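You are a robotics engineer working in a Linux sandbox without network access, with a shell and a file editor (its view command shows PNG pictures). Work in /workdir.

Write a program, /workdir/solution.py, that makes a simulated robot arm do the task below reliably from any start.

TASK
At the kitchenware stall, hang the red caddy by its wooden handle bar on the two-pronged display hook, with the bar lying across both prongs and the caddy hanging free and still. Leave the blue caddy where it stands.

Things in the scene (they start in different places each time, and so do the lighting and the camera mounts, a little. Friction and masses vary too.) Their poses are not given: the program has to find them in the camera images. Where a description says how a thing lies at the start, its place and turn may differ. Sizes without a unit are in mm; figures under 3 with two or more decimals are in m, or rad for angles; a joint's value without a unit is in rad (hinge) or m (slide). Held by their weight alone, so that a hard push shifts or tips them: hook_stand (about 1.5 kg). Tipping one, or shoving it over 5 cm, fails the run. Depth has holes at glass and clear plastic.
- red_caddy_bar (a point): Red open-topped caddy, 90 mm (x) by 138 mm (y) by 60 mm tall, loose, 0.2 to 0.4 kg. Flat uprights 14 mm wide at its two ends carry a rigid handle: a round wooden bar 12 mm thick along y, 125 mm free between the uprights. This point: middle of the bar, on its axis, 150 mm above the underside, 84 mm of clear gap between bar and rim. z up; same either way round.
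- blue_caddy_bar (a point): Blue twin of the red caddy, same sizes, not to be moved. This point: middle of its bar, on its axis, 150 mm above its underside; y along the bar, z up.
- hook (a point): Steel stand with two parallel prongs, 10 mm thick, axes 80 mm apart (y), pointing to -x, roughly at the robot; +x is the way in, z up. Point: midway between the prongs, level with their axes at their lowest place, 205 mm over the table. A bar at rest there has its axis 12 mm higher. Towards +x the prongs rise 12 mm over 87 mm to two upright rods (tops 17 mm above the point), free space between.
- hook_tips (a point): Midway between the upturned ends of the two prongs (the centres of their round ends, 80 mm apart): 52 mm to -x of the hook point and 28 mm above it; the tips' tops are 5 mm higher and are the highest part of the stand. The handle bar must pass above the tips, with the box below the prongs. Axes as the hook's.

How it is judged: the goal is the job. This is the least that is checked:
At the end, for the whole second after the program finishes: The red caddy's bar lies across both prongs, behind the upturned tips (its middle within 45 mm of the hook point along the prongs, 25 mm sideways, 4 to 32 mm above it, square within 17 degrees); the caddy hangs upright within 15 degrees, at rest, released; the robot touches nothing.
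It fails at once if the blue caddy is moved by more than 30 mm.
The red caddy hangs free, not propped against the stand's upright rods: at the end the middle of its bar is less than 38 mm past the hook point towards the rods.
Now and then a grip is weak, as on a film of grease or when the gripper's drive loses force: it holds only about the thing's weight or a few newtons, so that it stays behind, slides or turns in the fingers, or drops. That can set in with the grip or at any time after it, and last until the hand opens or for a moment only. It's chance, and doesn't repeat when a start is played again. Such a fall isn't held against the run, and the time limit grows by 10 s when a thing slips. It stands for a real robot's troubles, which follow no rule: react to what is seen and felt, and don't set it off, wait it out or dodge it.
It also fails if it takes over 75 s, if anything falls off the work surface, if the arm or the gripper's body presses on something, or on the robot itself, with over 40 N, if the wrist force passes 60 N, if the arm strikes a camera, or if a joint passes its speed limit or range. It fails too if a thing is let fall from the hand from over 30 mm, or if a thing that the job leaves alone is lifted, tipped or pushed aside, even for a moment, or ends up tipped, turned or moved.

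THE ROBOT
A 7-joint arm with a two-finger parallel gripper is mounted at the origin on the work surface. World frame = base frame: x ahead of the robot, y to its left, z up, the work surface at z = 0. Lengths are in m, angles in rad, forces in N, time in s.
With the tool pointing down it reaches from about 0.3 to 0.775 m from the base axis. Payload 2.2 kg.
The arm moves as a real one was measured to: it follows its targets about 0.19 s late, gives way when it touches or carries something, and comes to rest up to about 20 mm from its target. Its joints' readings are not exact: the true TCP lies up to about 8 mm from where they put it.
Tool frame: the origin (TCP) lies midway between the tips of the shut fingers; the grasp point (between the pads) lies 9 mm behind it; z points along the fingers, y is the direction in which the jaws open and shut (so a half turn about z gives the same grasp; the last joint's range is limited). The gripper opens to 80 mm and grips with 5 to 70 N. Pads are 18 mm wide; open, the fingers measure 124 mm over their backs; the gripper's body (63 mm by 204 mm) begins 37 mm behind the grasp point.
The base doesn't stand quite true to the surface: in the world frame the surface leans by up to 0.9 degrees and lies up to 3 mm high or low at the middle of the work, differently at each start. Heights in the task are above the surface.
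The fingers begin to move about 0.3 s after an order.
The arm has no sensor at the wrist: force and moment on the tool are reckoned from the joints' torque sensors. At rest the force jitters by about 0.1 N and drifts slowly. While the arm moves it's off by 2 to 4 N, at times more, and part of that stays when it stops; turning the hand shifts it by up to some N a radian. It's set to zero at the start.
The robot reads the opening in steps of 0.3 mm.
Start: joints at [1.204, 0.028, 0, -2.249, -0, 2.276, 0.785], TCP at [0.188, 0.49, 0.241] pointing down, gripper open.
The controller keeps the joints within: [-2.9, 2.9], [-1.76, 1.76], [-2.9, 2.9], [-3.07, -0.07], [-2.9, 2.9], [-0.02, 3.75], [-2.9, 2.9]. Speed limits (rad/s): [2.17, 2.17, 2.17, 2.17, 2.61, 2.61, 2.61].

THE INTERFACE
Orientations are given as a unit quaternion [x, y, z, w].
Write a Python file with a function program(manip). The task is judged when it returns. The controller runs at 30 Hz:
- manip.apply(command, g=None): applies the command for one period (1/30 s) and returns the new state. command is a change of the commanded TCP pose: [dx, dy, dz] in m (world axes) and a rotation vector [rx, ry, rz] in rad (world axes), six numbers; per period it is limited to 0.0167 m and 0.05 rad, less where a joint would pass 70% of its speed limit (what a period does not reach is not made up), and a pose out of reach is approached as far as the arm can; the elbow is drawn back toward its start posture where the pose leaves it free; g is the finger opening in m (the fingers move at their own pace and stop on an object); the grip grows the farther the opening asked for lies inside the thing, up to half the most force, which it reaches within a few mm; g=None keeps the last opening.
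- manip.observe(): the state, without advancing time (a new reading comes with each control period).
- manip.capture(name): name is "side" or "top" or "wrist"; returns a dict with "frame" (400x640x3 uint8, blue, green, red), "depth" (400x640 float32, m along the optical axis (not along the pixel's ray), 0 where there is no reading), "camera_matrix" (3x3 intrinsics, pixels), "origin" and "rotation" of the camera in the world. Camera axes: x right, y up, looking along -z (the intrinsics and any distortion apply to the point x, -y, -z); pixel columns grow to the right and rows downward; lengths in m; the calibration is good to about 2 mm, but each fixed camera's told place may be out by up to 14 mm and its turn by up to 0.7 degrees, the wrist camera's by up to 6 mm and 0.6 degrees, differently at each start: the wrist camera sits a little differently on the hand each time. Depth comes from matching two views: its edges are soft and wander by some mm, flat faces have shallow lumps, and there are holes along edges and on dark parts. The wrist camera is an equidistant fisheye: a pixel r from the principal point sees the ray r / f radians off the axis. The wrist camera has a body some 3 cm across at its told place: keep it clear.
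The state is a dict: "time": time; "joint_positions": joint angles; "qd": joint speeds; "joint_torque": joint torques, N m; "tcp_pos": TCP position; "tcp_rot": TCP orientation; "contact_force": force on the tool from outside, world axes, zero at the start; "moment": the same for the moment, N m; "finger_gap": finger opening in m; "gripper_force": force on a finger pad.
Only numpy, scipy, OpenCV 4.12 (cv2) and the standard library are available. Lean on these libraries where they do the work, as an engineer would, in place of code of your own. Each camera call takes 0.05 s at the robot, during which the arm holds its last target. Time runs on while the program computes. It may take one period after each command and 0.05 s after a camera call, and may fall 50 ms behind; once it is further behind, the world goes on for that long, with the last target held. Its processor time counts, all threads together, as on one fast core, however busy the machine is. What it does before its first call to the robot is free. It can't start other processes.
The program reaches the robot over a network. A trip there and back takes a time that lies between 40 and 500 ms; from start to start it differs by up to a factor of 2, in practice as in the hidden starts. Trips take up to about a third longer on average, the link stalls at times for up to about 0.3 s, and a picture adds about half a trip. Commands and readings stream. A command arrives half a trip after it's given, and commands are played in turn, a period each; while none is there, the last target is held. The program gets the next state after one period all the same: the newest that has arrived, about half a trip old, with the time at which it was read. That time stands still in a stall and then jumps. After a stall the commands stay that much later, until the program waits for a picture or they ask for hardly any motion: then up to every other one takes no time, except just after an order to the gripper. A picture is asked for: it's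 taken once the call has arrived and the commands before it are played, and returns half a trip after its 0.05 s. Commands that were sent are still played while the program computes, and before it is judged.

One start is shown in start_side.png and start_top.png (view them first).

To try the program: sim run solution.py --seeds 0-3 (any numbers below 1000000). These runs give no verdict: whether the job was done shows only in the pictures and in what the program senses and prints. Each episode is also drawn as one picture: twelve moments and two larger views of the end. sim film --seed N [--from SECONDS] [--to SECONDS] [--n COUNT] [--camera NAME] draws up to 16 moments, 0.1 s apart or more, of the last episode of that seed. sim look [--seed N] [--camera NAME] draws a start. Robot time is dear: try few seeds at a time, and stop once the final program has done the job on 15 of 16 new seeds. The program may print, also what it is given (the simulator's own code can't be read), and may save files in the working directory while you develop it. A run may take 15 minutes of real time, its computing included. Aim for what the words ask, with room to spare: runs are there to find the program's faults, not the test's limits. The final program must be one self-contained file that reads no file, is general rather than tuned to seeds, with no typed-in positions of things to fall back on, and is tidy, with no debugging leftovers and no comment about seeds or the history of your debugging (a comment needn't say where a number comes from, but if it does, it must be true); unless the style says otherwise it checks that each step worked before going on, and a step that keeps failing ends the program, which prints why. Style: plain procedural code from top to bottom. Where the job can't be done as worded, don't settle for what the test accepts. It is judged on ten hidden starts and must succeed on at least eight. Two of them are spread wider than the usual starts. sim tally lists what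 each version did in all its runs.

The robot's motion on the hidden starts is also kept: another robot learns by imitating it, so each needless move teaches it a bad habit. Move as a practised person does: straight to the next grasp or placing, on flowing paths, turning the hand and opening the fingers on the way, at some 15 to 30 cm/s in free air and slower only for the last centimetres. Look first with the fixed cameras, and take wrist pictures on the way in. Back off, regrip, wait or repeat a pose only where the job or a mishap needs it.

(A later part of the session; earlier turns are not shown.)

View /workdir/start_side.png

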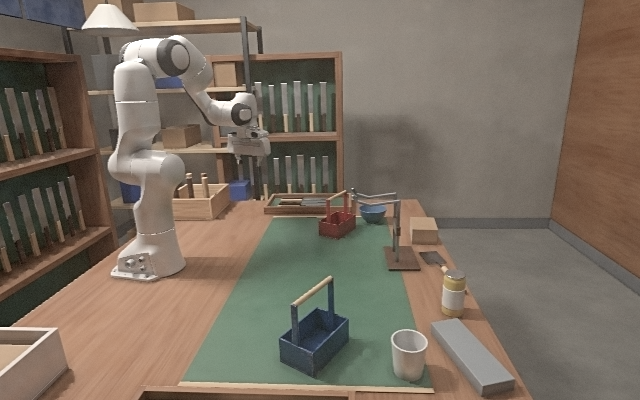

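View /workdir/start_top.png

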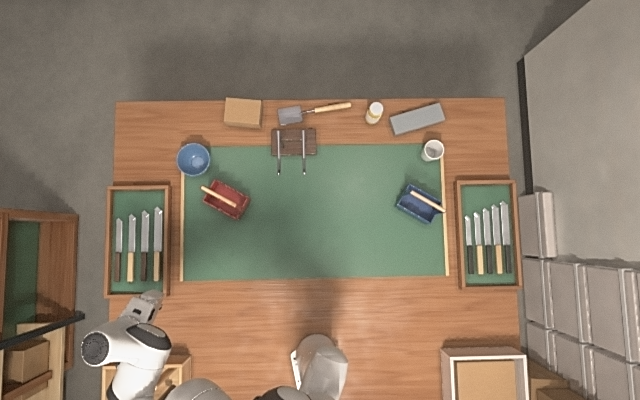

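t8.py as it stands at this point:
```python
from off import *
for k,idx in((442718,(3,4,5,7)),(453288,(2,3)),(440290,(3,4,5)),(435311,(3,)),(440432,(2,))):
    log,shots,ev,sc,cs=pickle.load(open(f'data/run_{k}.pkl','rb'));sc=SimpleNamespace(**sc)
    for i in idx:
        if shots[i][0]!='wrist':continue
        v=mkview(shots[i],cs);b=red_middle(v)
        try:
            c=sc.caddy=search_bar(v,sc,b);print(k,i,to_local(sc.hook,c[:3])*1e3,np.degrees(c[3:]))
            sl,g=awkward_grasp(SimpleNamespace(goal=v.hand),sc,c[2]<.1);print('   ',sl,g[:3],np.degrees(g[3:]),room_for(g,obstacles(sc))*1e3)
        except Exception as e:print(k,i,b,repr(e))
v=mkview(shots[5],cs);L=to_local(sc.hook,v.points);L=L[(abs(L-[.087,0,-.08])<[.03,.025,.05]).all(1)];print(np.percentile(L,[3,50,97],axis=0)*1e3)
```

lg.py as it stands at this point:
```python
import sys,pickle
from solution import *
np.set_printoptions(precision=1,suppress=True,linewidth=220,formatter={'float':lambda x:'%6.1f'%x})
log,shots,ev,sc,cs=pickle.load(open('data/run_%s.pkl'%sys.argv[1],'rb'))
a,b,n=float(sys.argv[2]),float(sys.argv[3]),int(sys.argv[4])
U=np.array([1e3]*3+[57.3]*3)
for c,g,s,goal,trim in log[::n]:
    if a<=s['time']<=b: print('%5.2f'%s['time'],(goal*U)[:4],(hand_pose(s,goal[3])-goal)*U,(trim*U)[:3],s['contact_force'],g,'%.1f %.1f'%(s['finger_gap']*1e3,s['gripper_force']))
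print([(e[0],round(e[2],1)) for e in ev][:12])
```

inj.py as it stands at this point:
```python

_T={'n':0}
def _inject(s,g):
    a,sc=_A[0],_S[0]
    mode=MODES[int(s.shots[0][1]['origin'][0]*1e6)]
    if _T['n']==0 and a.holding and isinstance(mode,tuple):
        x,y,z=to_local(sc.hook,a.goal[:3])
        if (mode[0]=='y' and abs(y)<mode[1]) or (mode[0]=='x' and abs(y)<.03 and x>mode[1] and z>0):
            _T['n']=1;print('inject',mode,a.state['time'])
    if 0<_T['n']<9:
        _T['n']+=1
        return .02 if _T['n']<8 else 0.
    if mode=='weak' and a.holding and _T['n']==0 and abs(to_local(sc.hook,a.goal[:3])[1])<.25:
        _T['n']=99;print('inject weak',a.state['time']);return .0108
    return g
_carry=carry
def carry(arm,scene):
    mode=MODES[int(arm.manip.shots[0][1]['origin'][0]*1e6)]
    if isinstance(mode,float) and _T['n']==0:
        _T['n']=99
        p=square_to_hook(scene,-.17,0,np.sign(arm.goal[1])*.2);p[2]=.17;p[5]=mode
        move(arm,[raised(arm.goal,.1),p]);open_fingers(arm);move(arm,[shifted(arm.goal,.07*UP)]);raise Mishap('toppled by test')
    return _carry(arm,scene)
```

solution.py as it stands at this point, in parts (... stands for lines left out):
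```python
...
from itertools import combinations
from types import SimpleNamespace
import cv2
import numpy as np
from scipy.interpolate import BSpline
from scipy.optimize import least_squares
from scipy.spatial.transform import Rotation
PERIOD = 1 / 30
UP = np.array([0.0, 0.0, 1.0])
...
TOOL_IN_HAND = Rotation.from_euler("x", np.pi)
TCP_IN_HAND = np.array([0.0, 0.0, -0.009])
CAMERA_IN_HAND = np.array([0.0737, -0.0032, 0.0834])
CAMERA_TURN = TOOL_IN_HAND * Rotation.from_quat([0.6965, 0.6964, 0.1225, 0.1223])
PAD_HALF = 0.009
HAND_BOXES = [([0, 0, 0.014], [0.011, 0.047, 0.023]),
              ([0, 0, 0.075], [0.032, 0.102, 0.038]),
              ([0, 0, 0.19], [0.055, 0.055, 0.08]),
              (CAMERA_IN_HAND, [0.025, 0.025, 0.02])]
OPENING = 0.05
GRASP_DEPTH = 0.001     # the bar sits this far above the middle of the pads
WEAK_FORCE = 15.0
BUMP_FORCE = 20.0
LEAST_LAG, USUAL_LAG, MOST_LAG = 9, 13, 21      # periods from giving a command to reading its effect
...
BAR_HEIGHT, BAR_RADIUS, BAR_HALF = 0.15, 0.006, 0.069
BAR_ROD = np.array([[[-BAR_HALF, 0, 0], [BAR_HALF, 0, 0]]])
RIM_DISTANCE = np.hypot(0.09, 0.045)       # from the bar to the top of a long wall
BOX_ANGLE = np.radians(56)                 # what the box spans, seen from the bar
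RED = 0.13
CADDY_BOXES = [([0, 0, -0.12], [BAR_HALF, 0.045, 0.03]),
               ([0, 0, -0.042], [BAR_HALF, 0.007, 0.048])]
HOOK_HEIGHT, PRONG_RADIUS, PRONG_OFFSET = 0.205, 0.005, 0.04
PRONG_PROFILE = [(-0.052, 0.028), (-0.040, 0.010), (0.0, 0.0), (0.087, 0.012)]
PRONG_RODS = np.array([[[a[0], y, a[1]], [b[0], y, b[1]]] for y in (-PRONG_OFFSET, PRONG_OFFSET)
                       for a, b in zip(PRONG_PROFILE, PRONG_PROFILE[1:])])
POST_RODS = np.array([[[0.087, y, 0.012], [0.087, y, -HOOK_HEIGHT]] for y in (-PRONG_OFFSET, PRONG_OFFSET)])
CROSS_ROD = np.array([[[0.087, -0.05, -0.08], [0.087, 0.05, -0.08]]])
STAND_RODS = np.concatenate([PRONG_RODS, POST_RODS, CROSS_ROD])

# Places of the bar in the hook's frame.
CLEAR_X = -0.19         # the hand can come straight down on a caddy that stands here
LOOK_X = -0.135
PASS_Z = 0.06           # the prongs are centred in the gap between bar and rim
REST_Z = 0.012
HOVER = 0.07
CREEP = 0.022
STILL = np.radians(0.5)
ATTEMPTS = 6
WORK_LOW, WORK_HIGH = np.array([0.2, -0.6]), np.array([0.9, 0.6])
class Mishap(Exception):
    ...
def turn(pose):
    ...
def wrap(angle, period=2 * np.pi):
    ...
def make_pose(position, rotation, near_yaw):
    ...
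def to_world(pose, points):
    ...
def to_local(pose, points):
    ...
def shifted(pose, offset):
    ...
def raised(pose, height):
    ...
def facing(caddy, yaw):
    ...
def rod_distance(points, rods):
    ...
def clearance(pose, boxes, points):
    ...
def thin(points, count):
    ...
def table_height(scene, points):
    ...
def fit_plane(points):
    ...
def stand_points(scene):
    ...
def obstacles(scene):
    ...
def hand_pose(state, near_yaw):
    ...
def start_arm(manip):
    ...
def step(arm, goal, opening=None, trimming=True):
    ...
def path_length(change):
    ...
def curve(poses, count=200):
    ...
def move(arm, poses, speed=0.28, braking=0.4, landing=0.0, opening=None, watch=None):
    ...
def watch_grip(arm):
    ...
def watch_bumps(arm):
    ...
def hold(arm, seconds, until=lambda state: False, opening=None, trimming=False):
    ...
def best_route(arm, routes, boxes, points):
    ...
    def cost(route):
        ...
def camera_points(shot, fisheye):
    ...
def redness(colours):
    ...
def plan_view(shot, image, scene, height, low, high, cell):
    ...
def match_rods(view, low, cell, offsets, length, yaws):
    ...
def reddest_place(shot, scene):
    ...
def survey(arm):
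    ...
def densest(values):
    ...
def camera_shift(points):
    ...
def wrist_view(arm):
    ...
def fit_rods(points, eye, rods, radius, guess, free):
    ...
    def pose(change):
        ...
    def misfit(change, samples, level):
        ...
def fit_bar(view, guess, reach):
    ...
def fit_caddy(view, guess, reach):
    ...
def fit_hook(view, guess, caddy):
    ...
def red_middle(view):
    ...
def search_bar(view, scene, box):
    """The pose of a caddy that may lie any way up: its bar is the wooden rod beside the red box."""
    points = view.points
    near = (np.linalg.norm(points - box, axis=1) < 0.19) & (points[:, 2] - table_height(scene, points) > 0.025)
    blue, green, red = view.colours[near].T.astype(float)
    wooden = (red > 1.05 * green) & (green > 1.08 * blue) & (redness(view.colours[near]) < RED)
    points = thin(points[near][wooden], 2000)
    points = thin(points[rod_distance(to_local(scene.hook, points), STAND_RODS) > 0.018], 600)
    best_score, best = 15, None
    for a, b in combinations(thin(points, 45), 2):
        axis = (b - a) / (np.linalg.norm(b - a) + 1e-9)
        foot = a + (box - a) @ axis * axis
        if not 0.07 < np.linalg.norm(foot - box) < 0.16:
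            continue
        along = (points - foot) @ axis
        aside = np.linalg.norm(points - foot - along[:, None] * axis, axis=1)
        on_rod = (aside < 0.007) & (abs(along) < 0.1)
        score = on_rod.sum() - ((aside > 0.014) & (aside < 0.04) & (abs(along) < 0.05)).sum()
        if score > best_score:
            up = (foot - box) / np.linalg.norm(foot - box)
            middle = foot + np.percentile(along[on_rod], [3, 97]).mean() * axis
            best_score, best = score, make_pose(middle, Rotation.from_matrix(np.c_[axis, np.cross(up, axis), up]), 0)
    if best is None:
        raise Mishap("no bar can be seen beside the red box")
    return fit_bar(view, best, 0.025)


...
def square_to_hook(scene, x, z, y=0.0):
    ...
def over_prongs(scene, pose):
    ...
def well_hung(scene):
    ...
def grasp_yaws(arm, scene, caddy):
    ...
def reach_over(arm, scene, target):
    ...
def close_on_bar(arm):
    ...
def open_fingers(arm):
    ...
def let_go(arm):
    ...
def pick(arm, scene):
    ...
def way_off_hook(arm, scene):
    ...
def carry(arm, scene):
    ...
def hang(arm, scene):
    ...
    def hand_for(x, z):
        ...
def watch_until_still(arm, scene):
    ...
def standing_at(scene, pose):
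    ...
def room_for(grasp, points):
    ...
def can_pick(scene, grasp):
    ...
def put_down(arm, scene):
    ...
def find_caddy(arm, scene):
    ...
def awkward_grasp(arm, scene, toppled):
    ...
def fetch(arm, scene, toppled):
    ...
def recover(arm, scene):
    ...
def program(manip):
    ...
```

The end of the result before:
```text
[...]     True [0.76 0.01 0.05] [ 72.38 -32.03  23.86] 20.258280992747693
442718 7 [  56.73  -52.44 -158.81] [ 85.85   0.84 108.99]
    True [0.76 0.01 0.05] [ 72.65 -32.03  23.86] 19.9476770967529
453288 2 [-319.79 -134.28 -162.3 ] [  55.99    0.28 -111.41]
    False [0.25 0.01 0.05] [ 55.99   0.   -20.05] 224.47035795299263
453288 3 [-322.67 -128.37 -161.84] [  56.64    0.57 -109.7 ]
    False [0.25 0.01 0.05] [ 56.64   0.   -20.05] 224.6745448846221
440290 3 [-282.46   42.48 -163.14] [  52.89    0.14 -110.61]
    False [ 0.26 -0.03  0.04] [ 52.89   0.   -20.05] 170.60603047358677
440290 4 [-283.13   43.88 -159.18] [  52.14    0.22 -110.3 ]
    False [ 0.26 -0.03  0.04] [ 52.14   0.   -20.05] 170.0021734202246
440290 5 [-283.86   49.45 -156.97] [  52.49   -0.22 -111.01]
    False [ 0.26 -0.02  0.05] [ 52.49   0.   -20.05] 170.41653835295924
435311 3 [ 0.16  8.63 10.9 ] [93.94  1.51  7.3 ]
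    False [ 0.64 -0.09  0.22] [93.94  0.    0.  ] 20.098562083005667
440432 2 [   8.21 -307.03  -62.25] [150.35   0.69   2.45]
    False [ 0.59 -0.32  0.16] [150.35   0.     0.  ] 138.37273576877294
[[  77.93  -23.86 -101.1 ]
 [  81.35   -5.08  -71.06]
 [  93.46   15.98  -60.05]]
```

```bash
cd /workdir; cat > ed.py <<'E'
s=open('solution.py').read()
def rep(a,b):
    global s
    assert s.count(a)==1,a
    s=s.replace(a,b)
rep('''            middle = foot + np.percentile(along[on_rod], [3, 97]).mean() * axis
            best_score, best = score, make_pose(middle, ''','''            best_score, best = score, make_pose(foot, ''')
rep('''    return fit_bar(view, best, 0.025)
''','''    bar = fit_bar(view, best, 0.025)

    # A prong may hide the bar's end, so the middle is taken from the red parts.
    local = to_local(bar, view.points[redness(view.colours) > 1.3 * RED])
    first, last = np.percentile(local[(abs(local - [0, 0, -0.08]) < [0.13, 0.11, 0.09]).all(1), 0], [1, 99])
    if abs(last - first - 2 * BAR_HALF) > 0.02:
        raise Mishap("the caddy is partly hidden")
    return shifted(bar, [(first + last) / 2, 0, 0])
''')
rep("[[[0.087, -0.05, -0.08], [0.087, 0.05, -0.08]]]","[[[0.087, -0.05, -0.073], [0.087, 0.05, -0.073]]]")
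open('solution.py','w').write(s)
E
python3 ed.py; python3 t8.py | grep -v '^  '
cat >> inj.py <<'E'
_c2=carry
def carry(arm,scene):
    mode=MODES[int(arm.manip.shots[0][1]['origin'][0]*1e6)]
    _c2(arm,scene)
    if mode=='under' and _T['n']==0:
        _T['n']=99
        move(arm,[square_to_hook(scene,-.105,.005)],landing=.01);hold(arm,.5);open_fingers(arm);raise Mishap('dropped by test')
E
sed -i "s/return .0108/return .0114/" inj.py
(cat solution.py wrap.py inj.py; echo "MODES={453288:('y',.25),442718:('x',-.137),440290:('x',-.125),440018:'under',478046:'weak'}") > dev.py; sim run dev.py --seeds 0,1,2,5,6 | grep -v ' rest '
```

```text
442718 3 [  56.71  -57.09 -159.59] [ 84.99   1.56 109.71]
442718 4 [  57.24  -55.48 -160.22] [ -94.69   -1.4  -109.99]
442718 5 [  57.92  -51.16 -158.97] [ 85.95   1.34 109.4 ]
442718 7 [  58.36  -48.61 -158.82] [ 86.93   1.06 108.84]
453288 2 [-319.74 -133.81 -162.29] [  55.76    0.33 -111.41]
453288 3 [-322.52 -127.91 -161.84] [  56.64    0.57 -109.7 ]
440290 3 [-282.99   41.28 -163.13] [  52.89    0.14 -110.61]
440290 4 [-282.78   44.65 -159.19] [  52.14    0.22 -110.3 ]
440290 5 [-283.9    49.36 -156.97] [  52.49   -0.22 -111.01]
435311 3 [ 0.39 11.18 10.96] [94.05  1.73  7.04]
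440432 2 [   6.61 -306.55  -62.24] [150.35   0.69   2.45]
[[  77.93  -23.86 -101.1 ]
 [  81.35   -5.08  -71.06]
 [  93.46   15.98  -60.05]]
seed 0: ran (22.69 s, 0.67 s of it while the program computed)
  peaks (forces smoothed over 0.04 s; joint_speed as a share of its limit): {'wrist_N': 5.18, 'joint_speed': 0.37}
  printed:
    camshift [ 3.5   3.96 -1.76]
    4.5 caddy [ 0.46 -0.32  0.15] [45.45  0.81 -0.11] corr [ -6.41 -10.96   3.13]
    inject ('y', 0.25) 7.6167
    Mishap at 8.3 s: the grip has gone weak.
    Mishap at 8.6 s: the bar slipped out of the fingers.
    9.8 found [ 0.4  -0.1   0.16] [57.84  0.44  0.74] hookframe [-153.13 -194.27  -54.49]
    11.5 caddy [ 0.39 -0.1   0.16] [57.61  0.41 -0.37] corr [-4.82 -0.05 -2.48]
    15.6 held [ 4.78  0.64 -0.48] [0.5  0.13 0.11]
    15.6 hook [0.6  0.06 0.21] -16.0 corr [5.03 7.99 1.11] -0.0
    20.1 hook [0.6  0.05 0.21] -15.5 corr [-0.35 -5.27 -1.24] 0.5
    The red caddy hangs still on the hook.
    id 453288 min force 34.99678364954889
seed 1: ran (54.73 s, 0.81 s of it while the program computed)
  peaks (forces smoothed over 0.04 s; joint_speed as a share of its limit): {'wrist_N': 9.55, 'joint_speed': 0.56}
  printed:
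    camshift [ 2.41 -2.93 -1.42]
    4.9 caddy [ 0.59 -0.41  0.16] [ 5.01  1.44 -1.62] corr [  6.7  -29.65   9.18]
    inject ('x', -0.137) 10.0417
    10.6 held [-1.98  0.28  1.02] [-0.4   1.16 -1.28]
    10.6 hook [0.7  0.09 0.21] 16.7 corr [ 3.17  6.81 -5.33] 0.7
    Mishap at 11.5 s: the bar slipped out of the fingers.
    12.8 found [0.77 0.05 0.05] [ 88.11   1.63 109.42] hookframe [  59.69  -50.74 -159.45]
    Mishap at 17.4 s: the fingers did not close on the bar.
    22.4 found [0.77 0.05 0.05] [ 87.5    1.8  109.91] hookframe [  56.93  -52.64 -161.12]
    Mishap at 26.9 s: the fingers did not close on the bar.
    32.0 found [0.77 0.05 0.05] [ 87.1    1.48 109.86] hookframe [  57.29  -54.74 -160.55]
    Mishap at 36.4 s: the fingers did not close on the bar.
    41.5 found [0.77 0.05 0.05] [ 88.15   1.74 110.15] hookframe [  58.43  -53.63 -159.72]
    Mishap at 45.9 s: the fingers did not close on the bar.
    48.9 found [0.77 0.05 0.04] [ 88.25   1.49 110.73] hookframe [  54.73  -54.98 -164.52]
    Mishap at 53.1 s: the fingers did not close on the bar.
    Giving up after 6 attempts: the fingers did not close on the bar.
    id 442718 min force 0.0
seed 2: ran (33.85 s, 0.63 s of it while the program computed)
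  peaks (forces smoothed over 0.04 s; joint_speed as a share of its limit): {'wrist_N': 5.47, 'joint_speed': 0.46}
  printed:
    camshift [4.79 1.57 0.64]
    5.0 caddy [ 0.52 -0.41  0.15] [73.55  0.99 -0.33] corr [-10.88 -13.84  -9.76]
    9.7 held [ 3.69 -0.11  3.41] [-0.11  1.25 -0.37]
    9.7 hook [ 0.52 -0.13  0.21] -13.3 corr [-2.4   6.34 -0.1 ] 2.7
    inject ('x', -0.125) 9.9417
    Mishap at 10.9 s: the bar slipped out of the fingers.
    12.3 found [ 0.43 -0.16  0.15] [58.43  0.11 -3.16] hookframe [-83.7  -44.   -57.07]
    19.4 fetched
    21.5 found [ 0.34 -0.13  0.15] [59.09  0.39 -0.28] hookframe [-176.93  -41.07  -56.67]
    23.0 caddy [ 0.34 -0.13  0.15] [59.23  0.36 -0.95] corr [ 1.93 -1.91  1.96]
    26.7 held [ 3.84 -0.16 -4.2 ] [ 0.09  0.22 -0.71]
    26.7 hook [ 0.52 -0.13  0.21] -13.2 corr [-0.07  1.2   0.31] 0.1
    31.4 hook [ 0.52 -0.14  0.21] -13.0 corr [ 0.13 -4.93 -2.44] 0.2
    The red caddy hangs still on the hook.
    id 440290 min force 0.0
seed 5: ran (31.32 s, 0.58 s of it while the program computed)
  peaks (forces smoothed over 0.04 s; joint_speed as a share of its limit): {'wrist_N': 4.56, 'joint_speed': 0.44}
  printed:
    camshift [-3.07  2.39  3.45]
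    2.9 caddy [0.51 0.35 0.16] [-10.9   -1.5    0.38] corr [-1.6  -0.94  5.13]
    Mishap at 9.7 s: dropped by test.
    11.3 found [0.46 0.07 0.15] [76.57  0.18 -4.07] hookframe [-120.49   12.79  -56.68]
    18.1 fetched
    20.3 found [0.39 0.08 0.15] [76.05 -0.71 -4.68] hookframe [-186.99   14.65  -54.98]
    21.6 caddy [0.39 0.07 0.15] [77.03 -0.25 -1.14] corr [-2.46 -2.72 -0.72]
    25.0 held [ 4.32  0.11 -1.74] [-0.43 -0.41 -0.63]
    25.0 hook [0.58 0.03 0.21] -6.6 corr [ 4.73 -1.56  2.62] 1.4
    29.2 hook [0.58 0.03 0.21] -6.6 corr [-1.42 -3.73 -3.13] -0.0
    The red caddy hangs still on the hook.
    id 440018 min force 4.93626594543457
seed 6: ran (21.99 s, 0.39 s of it while the program computed)
  peaks (forces smoothed over 0.04 s; joint_speed as a share of its limit): {'wrist_N': 5.75, 'joint_speed': 0.37}
  printed:
    camshift [ 0.2   3.41 -4.21]
    2.7 caddy [0.51 0.37 0.16] [29.12 -0.43 -0.69] corr [11.22  2.27  8.16]
    inject weak 5.7417
    Mishap at 6.5 s: the grip has gone weak.
    9.8 caddy [0.36 0.01 0.16] [86.45  1.03 -0.14] corr [-4.57 -3.25 -3.57]
    The grip is weak or shallow: letting go.
    15.3 held [ 2.97  0.38 -0.9 ] [0.05 0.95 0.18]
    15.3 hook [0.55 0.   0.21] -3.6 corr [-4.22  0.68 -1.88] 0.4
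    19.7 hook [ 0.55 -0.    0.21] -3.6 corr [-0.13 -5.08 -1.46] -0.0
    The red caddy hangs still on the hook.
    id 478046 min force 4.9124544113874435
seed 0 drawn, picture: /workdir/pics/film_32_0.png
seed 1 drawn, picture: /workdir/pics/film_32_1.png
seed 2 drawn, picture: /workdir/pics/film_32_2.png
seed 5 drawn, picture: /workdir/pics/film_32_5.png
seed 6 drawn, picture: /workdir/pics/film_32_6.png
5 run
```

```bash
cd /workdir; python3 lg.py 442718 15 17.5 6;  python3 lg.py 478046 9.8 12.2 3; python3 lg.py 440290 22.5 25.5 4
```

View /workdir/pics/film_32_2.png

```text
15.06 [ 791.6  -38.0  117.2   74.9] [ -49.1   10.3   41.5    6.1    4.2   -6.0] [   7.4    2.3    4.7] [   1.6    1.9   -3.1] None 50.1 0.0
15.26 [ 783.8  -21.0   94.2   74.9] [ -40.4   -7.9   58.7    4.8    3.9   -5.6] [   7.4    2.3    4.7] [   2.8    1.1   -4.3] None 50.1 0.0
15.44 [ 777.6   -7.5   76.0   74.9] [ -34.6  -15.0   67.3    5.2    3.9   -5.7] [   7.4    2.3    4.7] [   3.8   -0.2   -0.2] None 50.1 0.0
15.66 [ 773.5    1.4   64.0   74.9] [ -33.5   -1.6   49.1    5.8    4.0   -5.6] [   7.4    2.3    4.7] [   1.6    1.3   -2.4] None 50.1 0.0
15.86 [ 771.5    5.7   58.1   74.9] [ -36.2    9.3   32.6    6.0    4.1   -5.0] [   7.4    2.3    4.7] [  -0.6    0.8   -2.1] None 50.1 0.0
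16.04 [ 770.4    8.3   54.7   74.9] [ -36.8   13.4   26.5    6.1    4.0   -4.8] [   7.4    2.3    4.7] [  -0.2   -0.2   -1.3] None 50.1 0.0
16.25 [ 769.2   10.8   51.3   74.9] [ -35.9   14.6   24.5    6.1    4.0   -4.9] [   7.4    2.3    4.7] [   0.8    0.9   -1.4] None 50.1 0.0
16.45 [ 768.5   12.3   49.2   74.9] [ -35.3   15.2   23.5    6.1    4.0   -4.9] [   7.4    2.3    4.7] [   2.2    0.4   -1.8] 0.0 50.1 0.0
16.65 [ 768.5   12.3   49.2   74.9] [ -35.4   17.4   20.4    6.1    4.0   -4.9] [   7.4    2.3    4.7] [   0.9    1.7   -1.2] 0.0 50.1 0.0
16.83 [ 768.5   12.3   49.2   74.9] [ -35.1   18.9   18.6    6.1    4.0   -5.0] [   7.4    2.3    4.7] [   0.6   -0.3   -0.9] 0.0 50.1 0.5
17.05 [ 768.5   12.3   49.2   74.9] [ -34.8   19.0   18.9    6.1    3.9   -5.1] [   7.4    2.3    4.7] [   0.8   -0.1   -1.4] None 42.3 0.0
17.21 [ 768.5   12.3   49.2   74.9] [ -35.1   19.2   18.0    6.1    4.0   -5.0] [   7.4    2.3    4.7] [   0.7    2.4   -1.7] None 26.9 0.0
17.44 [ 768.5   12.3   49.2   74.9] [ -35.4   19.3   17.4    6.0    4.0   -4.9] [   7.4    2.3    4.7] [   1.7    1.1   -2.2] None 3.8 0.0
[('survey', 0.0), ('camera_shift', 4.9), ('fit_caddy', 4.9), ('pick', 7.1), ('carry', 10.1), ('fit_caddy', 10.6), ('fit_hook', 10.6), ('search_bar', 12.8), ('search_bar', 22.4), ('search_bar', 32.0), ('search_bar', 41.5), ('search_bar', 48.9)]
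 9.92 [ 369.0   16.5  229.2   86.0] [   5.9    0.0    3.7   -0.0   -0.1   -1.2] [   1.5   -2.1    6.1] [  -2.8    1.1   -1.2] None 50.1 0.0
10.02 [ 367.9   15.8  221.6   86.1] [   6.9    0.8   11.3   -0.1   -0.1   -1.1] [   0.5   -2.1    5.8] [  -2.3    2.0   -0.9] None 50.1 0.0
10.11 [ 366.3   14.7  208.3   86.3] [   8.4    2.0   24.5   -0.3   -0.1   -1.1] [  -0.2   -2.1    5.5] [  -2.8    2.5   -0.5] None 50.1 0.0
10.19 [ 365.2   13.9  193.6   86.4] [   9.3    2.7   39.1   -0.4   -0.1   -1.1] [  -0.8   -2.1    5.3] [  -2.0    2.1    0.7] None 50.1 0.0
10.30 [ 364.8   13.6  181.3   86.4] [   7.5    2.4   49.3   -0.3   -0.1   -0.8] [  -1.1   -2.0    5.2] [  -1.6    0.6    1.6] None 50.1 0.0
10.40 [ 364.7   13.5  171.9   86.5] [   3.7    1.5   52.6   -0.2   -0.1   -0.2] [  -0.9   -1.9    5.6] [  -3.8   -0.2    2.4] None 50.1 0.0
10.48 [ 364.7   13.5  165.6   86.5] [   1.0    0.8   50.1   -0.1   -0.1    0.0] [  -0.4   -1.7    5.8] [  -0.5    1.2    3.0] None 50.1 0.0
10.61 [ 364.7   13.5  162.2   86.5] [  -2.2    0.0   36.8   -0.0   -0.1    0.3] [  -0.2   -1.7    5.6] [  -3.0    1.3    2.5] None 50.1 0.0
10.71 [ 364.7   13.5  160.0   86.5] [  -3.6   -0.2   26.8   -0.0   -0.0    0.5] [   0.4   -1.6    5.3] [  -2.4   -0.8    1.5] None 50.1 0.0
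10.82 [ 364.7   13.5  157.8   86.5] [  -3.7   -0.2   20.3    0.0    0.1    0.8] [   1.0   -1.7    5.1] [  -0.5    0.2    0.3] None 50.1 0.0
10.90 [ 364.7   13.5  156.4   86.5] [  -3.0    0.0   17.8    0.0    0.1    0.8] [   1.3   -1.7    5.0] [  -4.0   -1.1   -0.2] 0.0 50.1 0.0
11.01 [ 364.7   13.5  156.4   86.5] [  -2.2    0.2   14.4   -0.0    0.2    0.8] [   1.4   -1.8    5.1] [  -3.4    0.6    0.3] 0.0 50.1 0.0
11.12 [ 364.7   13.5  156.4   86.5] [  -1.4    0.2   11.9   -0.0    0.2    0.7] [   1.3   -1.8    5.0] [  -2.4   -0.9    1.0] 0.0 50.1 0.0
11.20 [ 364.7   13.5  156.4   86.5] [  -0.7    0.2   10.2    0.0    0.2    0.6] [   1.2   -1.8    4.7] [  -0.2   -0.2    1.1] 0.0 50.1 0.0
11.31 [ 364.7   13.5  156.4   86.5] [  -0.1    0.1    8.3    0.0    0.1    0.5] [   1.0   -1.8    4.1] [  -1.8    0.1    1.2] 0.0 50.1 0.0
11.41 [ 364.7   13.5  156.4   86.5] [   0.2    0.0    7.3    0.0    0.1    0.5] [   0.8   -1.8    3.4] [  -2.5   -0.8    1.8] 0.0 50.1 0.0
11.50 [ 364.7   13.5  156.4   86.5] [   0.4   -0.0    7.0    0.0    0.1    0.4] [   0.8   -1.8    2.7] [  -2.2    0.1    1.6] None 46.0 0.0
11.62 [ 364.7   13.5  156.4   86.5] [   0.6   -0.1    7.0    0.0    0.1    0.3] [   0.8   -1.8    2.7] [  -1.8   -0.0    0.9] None 35.1 0.0
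11.71 [ 364.7   13.5  156.4   86.5] [   0.6   -0.1    6.9    0.0    0.1    0.3] [   0.8   -1.8    2.7] [  -1.8   -0.3    2.1] None 25.9 0.0
11.80 [ 364.7   13.5  156.4   86.5] [   0.3   -0.1    6.5    0.0    0.1    0.3] [   0.8   -1.8    2.7] [  -1.8   -0.4    1.8] None 16.7 0.0
11.92 [ 364.7   13.5  156.4   86.5] [  -0.0   -0.0    6.1    0.0    0.0    0.3] [   0.8   -1.8    2.7] [  -4.1   -0.4    4.5] 0.05 11.3 35.0
12.00 [ 364.7   13.5  156.4   86.5] [   0.0   -0.0    6.1    0.0    0.0    0.3] [   0.8   -1.8    2.7] [  -4.1   -0.2    3.1] 0.05 11.3 35.0
12.08 [ 364.7   13.5  156.4   86.5] [  -0.0   -0.0    6.1    0.0    0.0    0.3] [   0.8   -1.8    2.7] [  -4.1   -0.3    3.1] 0.05 11.3 35.0
[('survey', 0.0), ('camera_shift', 2.7), ('fit_caddy', 2.7), ('pick', 4.7), ('let_go', 9.4), ('fit_caddy', 9.8), ('pick', 13.6), ('carry', 14.6), ('fit_caddy', 15.3), ('fit_hook', 15.3), ('hang', 17.8), ('let_go', 19.3)]
22.98 [ 339.3 -132.6  219.4   59.1] [  -8.6   -1.9    7.9    0.2    1.3    0.2] [  -3.9   -1.1    5.9] [  -0.4   -1.0   -0.1] None 50.1 0.0
23.13 [ 339.7 -133.0  213.2   59.1] [  -9.0   -1.3   11.5    0.2    1.2    0.4] [  -1.9   -1.2    5.8] [  -1.1   -1.9    1.7] None 50.1 0.0
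23.26 [ 340.7 -134.0  196.7   59.2] [  -9.9   -0.4   28.0    0.1    1.2    0.4] [  -0.3   -1.0    5.3] [  -1.2   -1.6    2.1] None 50.1 0.0
23.37 [ 341.1 -134.4  178.5   59.2] [ -10.1    0.1   46.3    0.1    1.2    0.3] [   0.7   -0.7    4.2] [  -1.4   -0.7    2.2] None 50.1 0.0
23.53 [ 341.2 -134.5  165.5   59.2] [  -7.5   -0.1   57.5    0.0    1.1   -0.1] [   1.5   -0.3    3.2] [   0.1   -1.0    1.9] None 50.1 0.0
23.65 [ 341.2 -134.5  157.9   59.2] [  -4.6   -0.6   56.7   -0.0    0.8   -0.6] [   1.3    0.0    3.4] [   0.1   -1.6    0.7] None 50.1 0.0
23.77 [ 341.2 -134.5  154.6   59.2] [  -3.0   -0.4   43.2   -0.2    0.4   -0.7] [   1.3    0.1    3.6] [  -1.3   -2.0    1.2] None 50.1 0.0
23.92 [ 341.2 -134.5  151.6   59.2] [  -2.2    0.3   26.8   -0.3   -0.0   -0.4] [   1.6   -0.1    3.5] [  -0.6   -0.6    0.4] None 50.1 0.0
24.05 [ 341.2 -134.5  150.4   59.2] [  -1.8    0.6   15.5   -0.4   -0.3    0.1] [   2.0   -0.3    3.4] [   0.1   -1.2    1.1] 0.0 50.1 0.0
24.19 [ 341.2 -134.5  150.4   59.2] [  -2.0    1.0    8.9   -0.4   -0.4    0.4] [   2.3   -0.5    3.1] [   1.5   -1.1   -0.3] 0.0 50.1 0.0
24.33 [ 341.2 -134.5  150.4   59.2] [  -1.7    0.9    6.5   -0.3   -0.3    0.5] [   2.5   -0.6    3.1] [   0.5   -1.9    0.7] 0.0 50.1 0.0
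24.46 [ 341.2 -134.5  150.4   59.2] [  -1.4    0.8    5.3   -0.2   -0.2    0.4] [   2.6   -0.7    2.9] [   0.4   -1.7    0.3] 0.0 50.1 0.0
24.58 [ 341.2 -134.5  150.4   59.2] [  -1.0    0.6    4.9   -0.2   -0.2    0.3] [   2.7   -0.7    2.2] [   0.4   -2.0    1.0] None 48.4 0.0
24.73 [ 341.2 -134.5  150.4   59.2] [  -0.5    0.4    4.8   -0.1   -0.1    0.2] [   2.7   -0.7    2.2] [  -0.2   -2.9    0.7] None 35.1 0.0
24.83 [ 341.2 -134.5  150.4   59.2] [  -0.2    0.3    4.8   -0.1   -0.1    0.1] [   2.7   -0.7    2.2] [  -0.6   -2.6    1.1] None 25.2 0.0
24.98 [ 341.2 -134.5  150.4   59.2] [  -0.1    0.3    4.6   -0.1   -0.1    0.1] [   2.7   -0.7    2.2] [   0.0   -2.9   -0.4] None 11.3 35.0
25.06 [ 341.2 -134.5  155.2   59.2] [  -0.1    0.3   -0.3   -0.1   -0.1    0.1] [   2.7   -0.8    1.2] [  -0.6   -2.1    0.9] None 11.3 35.0
25.27 [ 341.2 -134.5  170.6   59.2] [  -0.1    0.3  -15.7   -0.1   -0.1    0.1] [   2.7   -0.8    0.7] [  -0.4   -1.9    0.8] None 11.3 35.0
25.39 [ 341.4 -134.4  196.7   59.3] [  -0.3    0.2  -41.8   -0.2   -0.1    0.1] [   2.7   -0.9    0.4] [  -0.4   -2.0    0.7] None 11.3 35.0
[('survey', 0.0), ('camera_shift', 5.0), ('fit_caddy', 5.0), ('pick', 7.2), ('carry', 9.3), ('fit_caddy', 9.7), ('fit_hook', 9.7), ('search_bar', 12.3), ('let_go', 19.4), ('fetch', 19.4), ('search_bar', 21.5), ('fit_caddy', 23.0)]
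```

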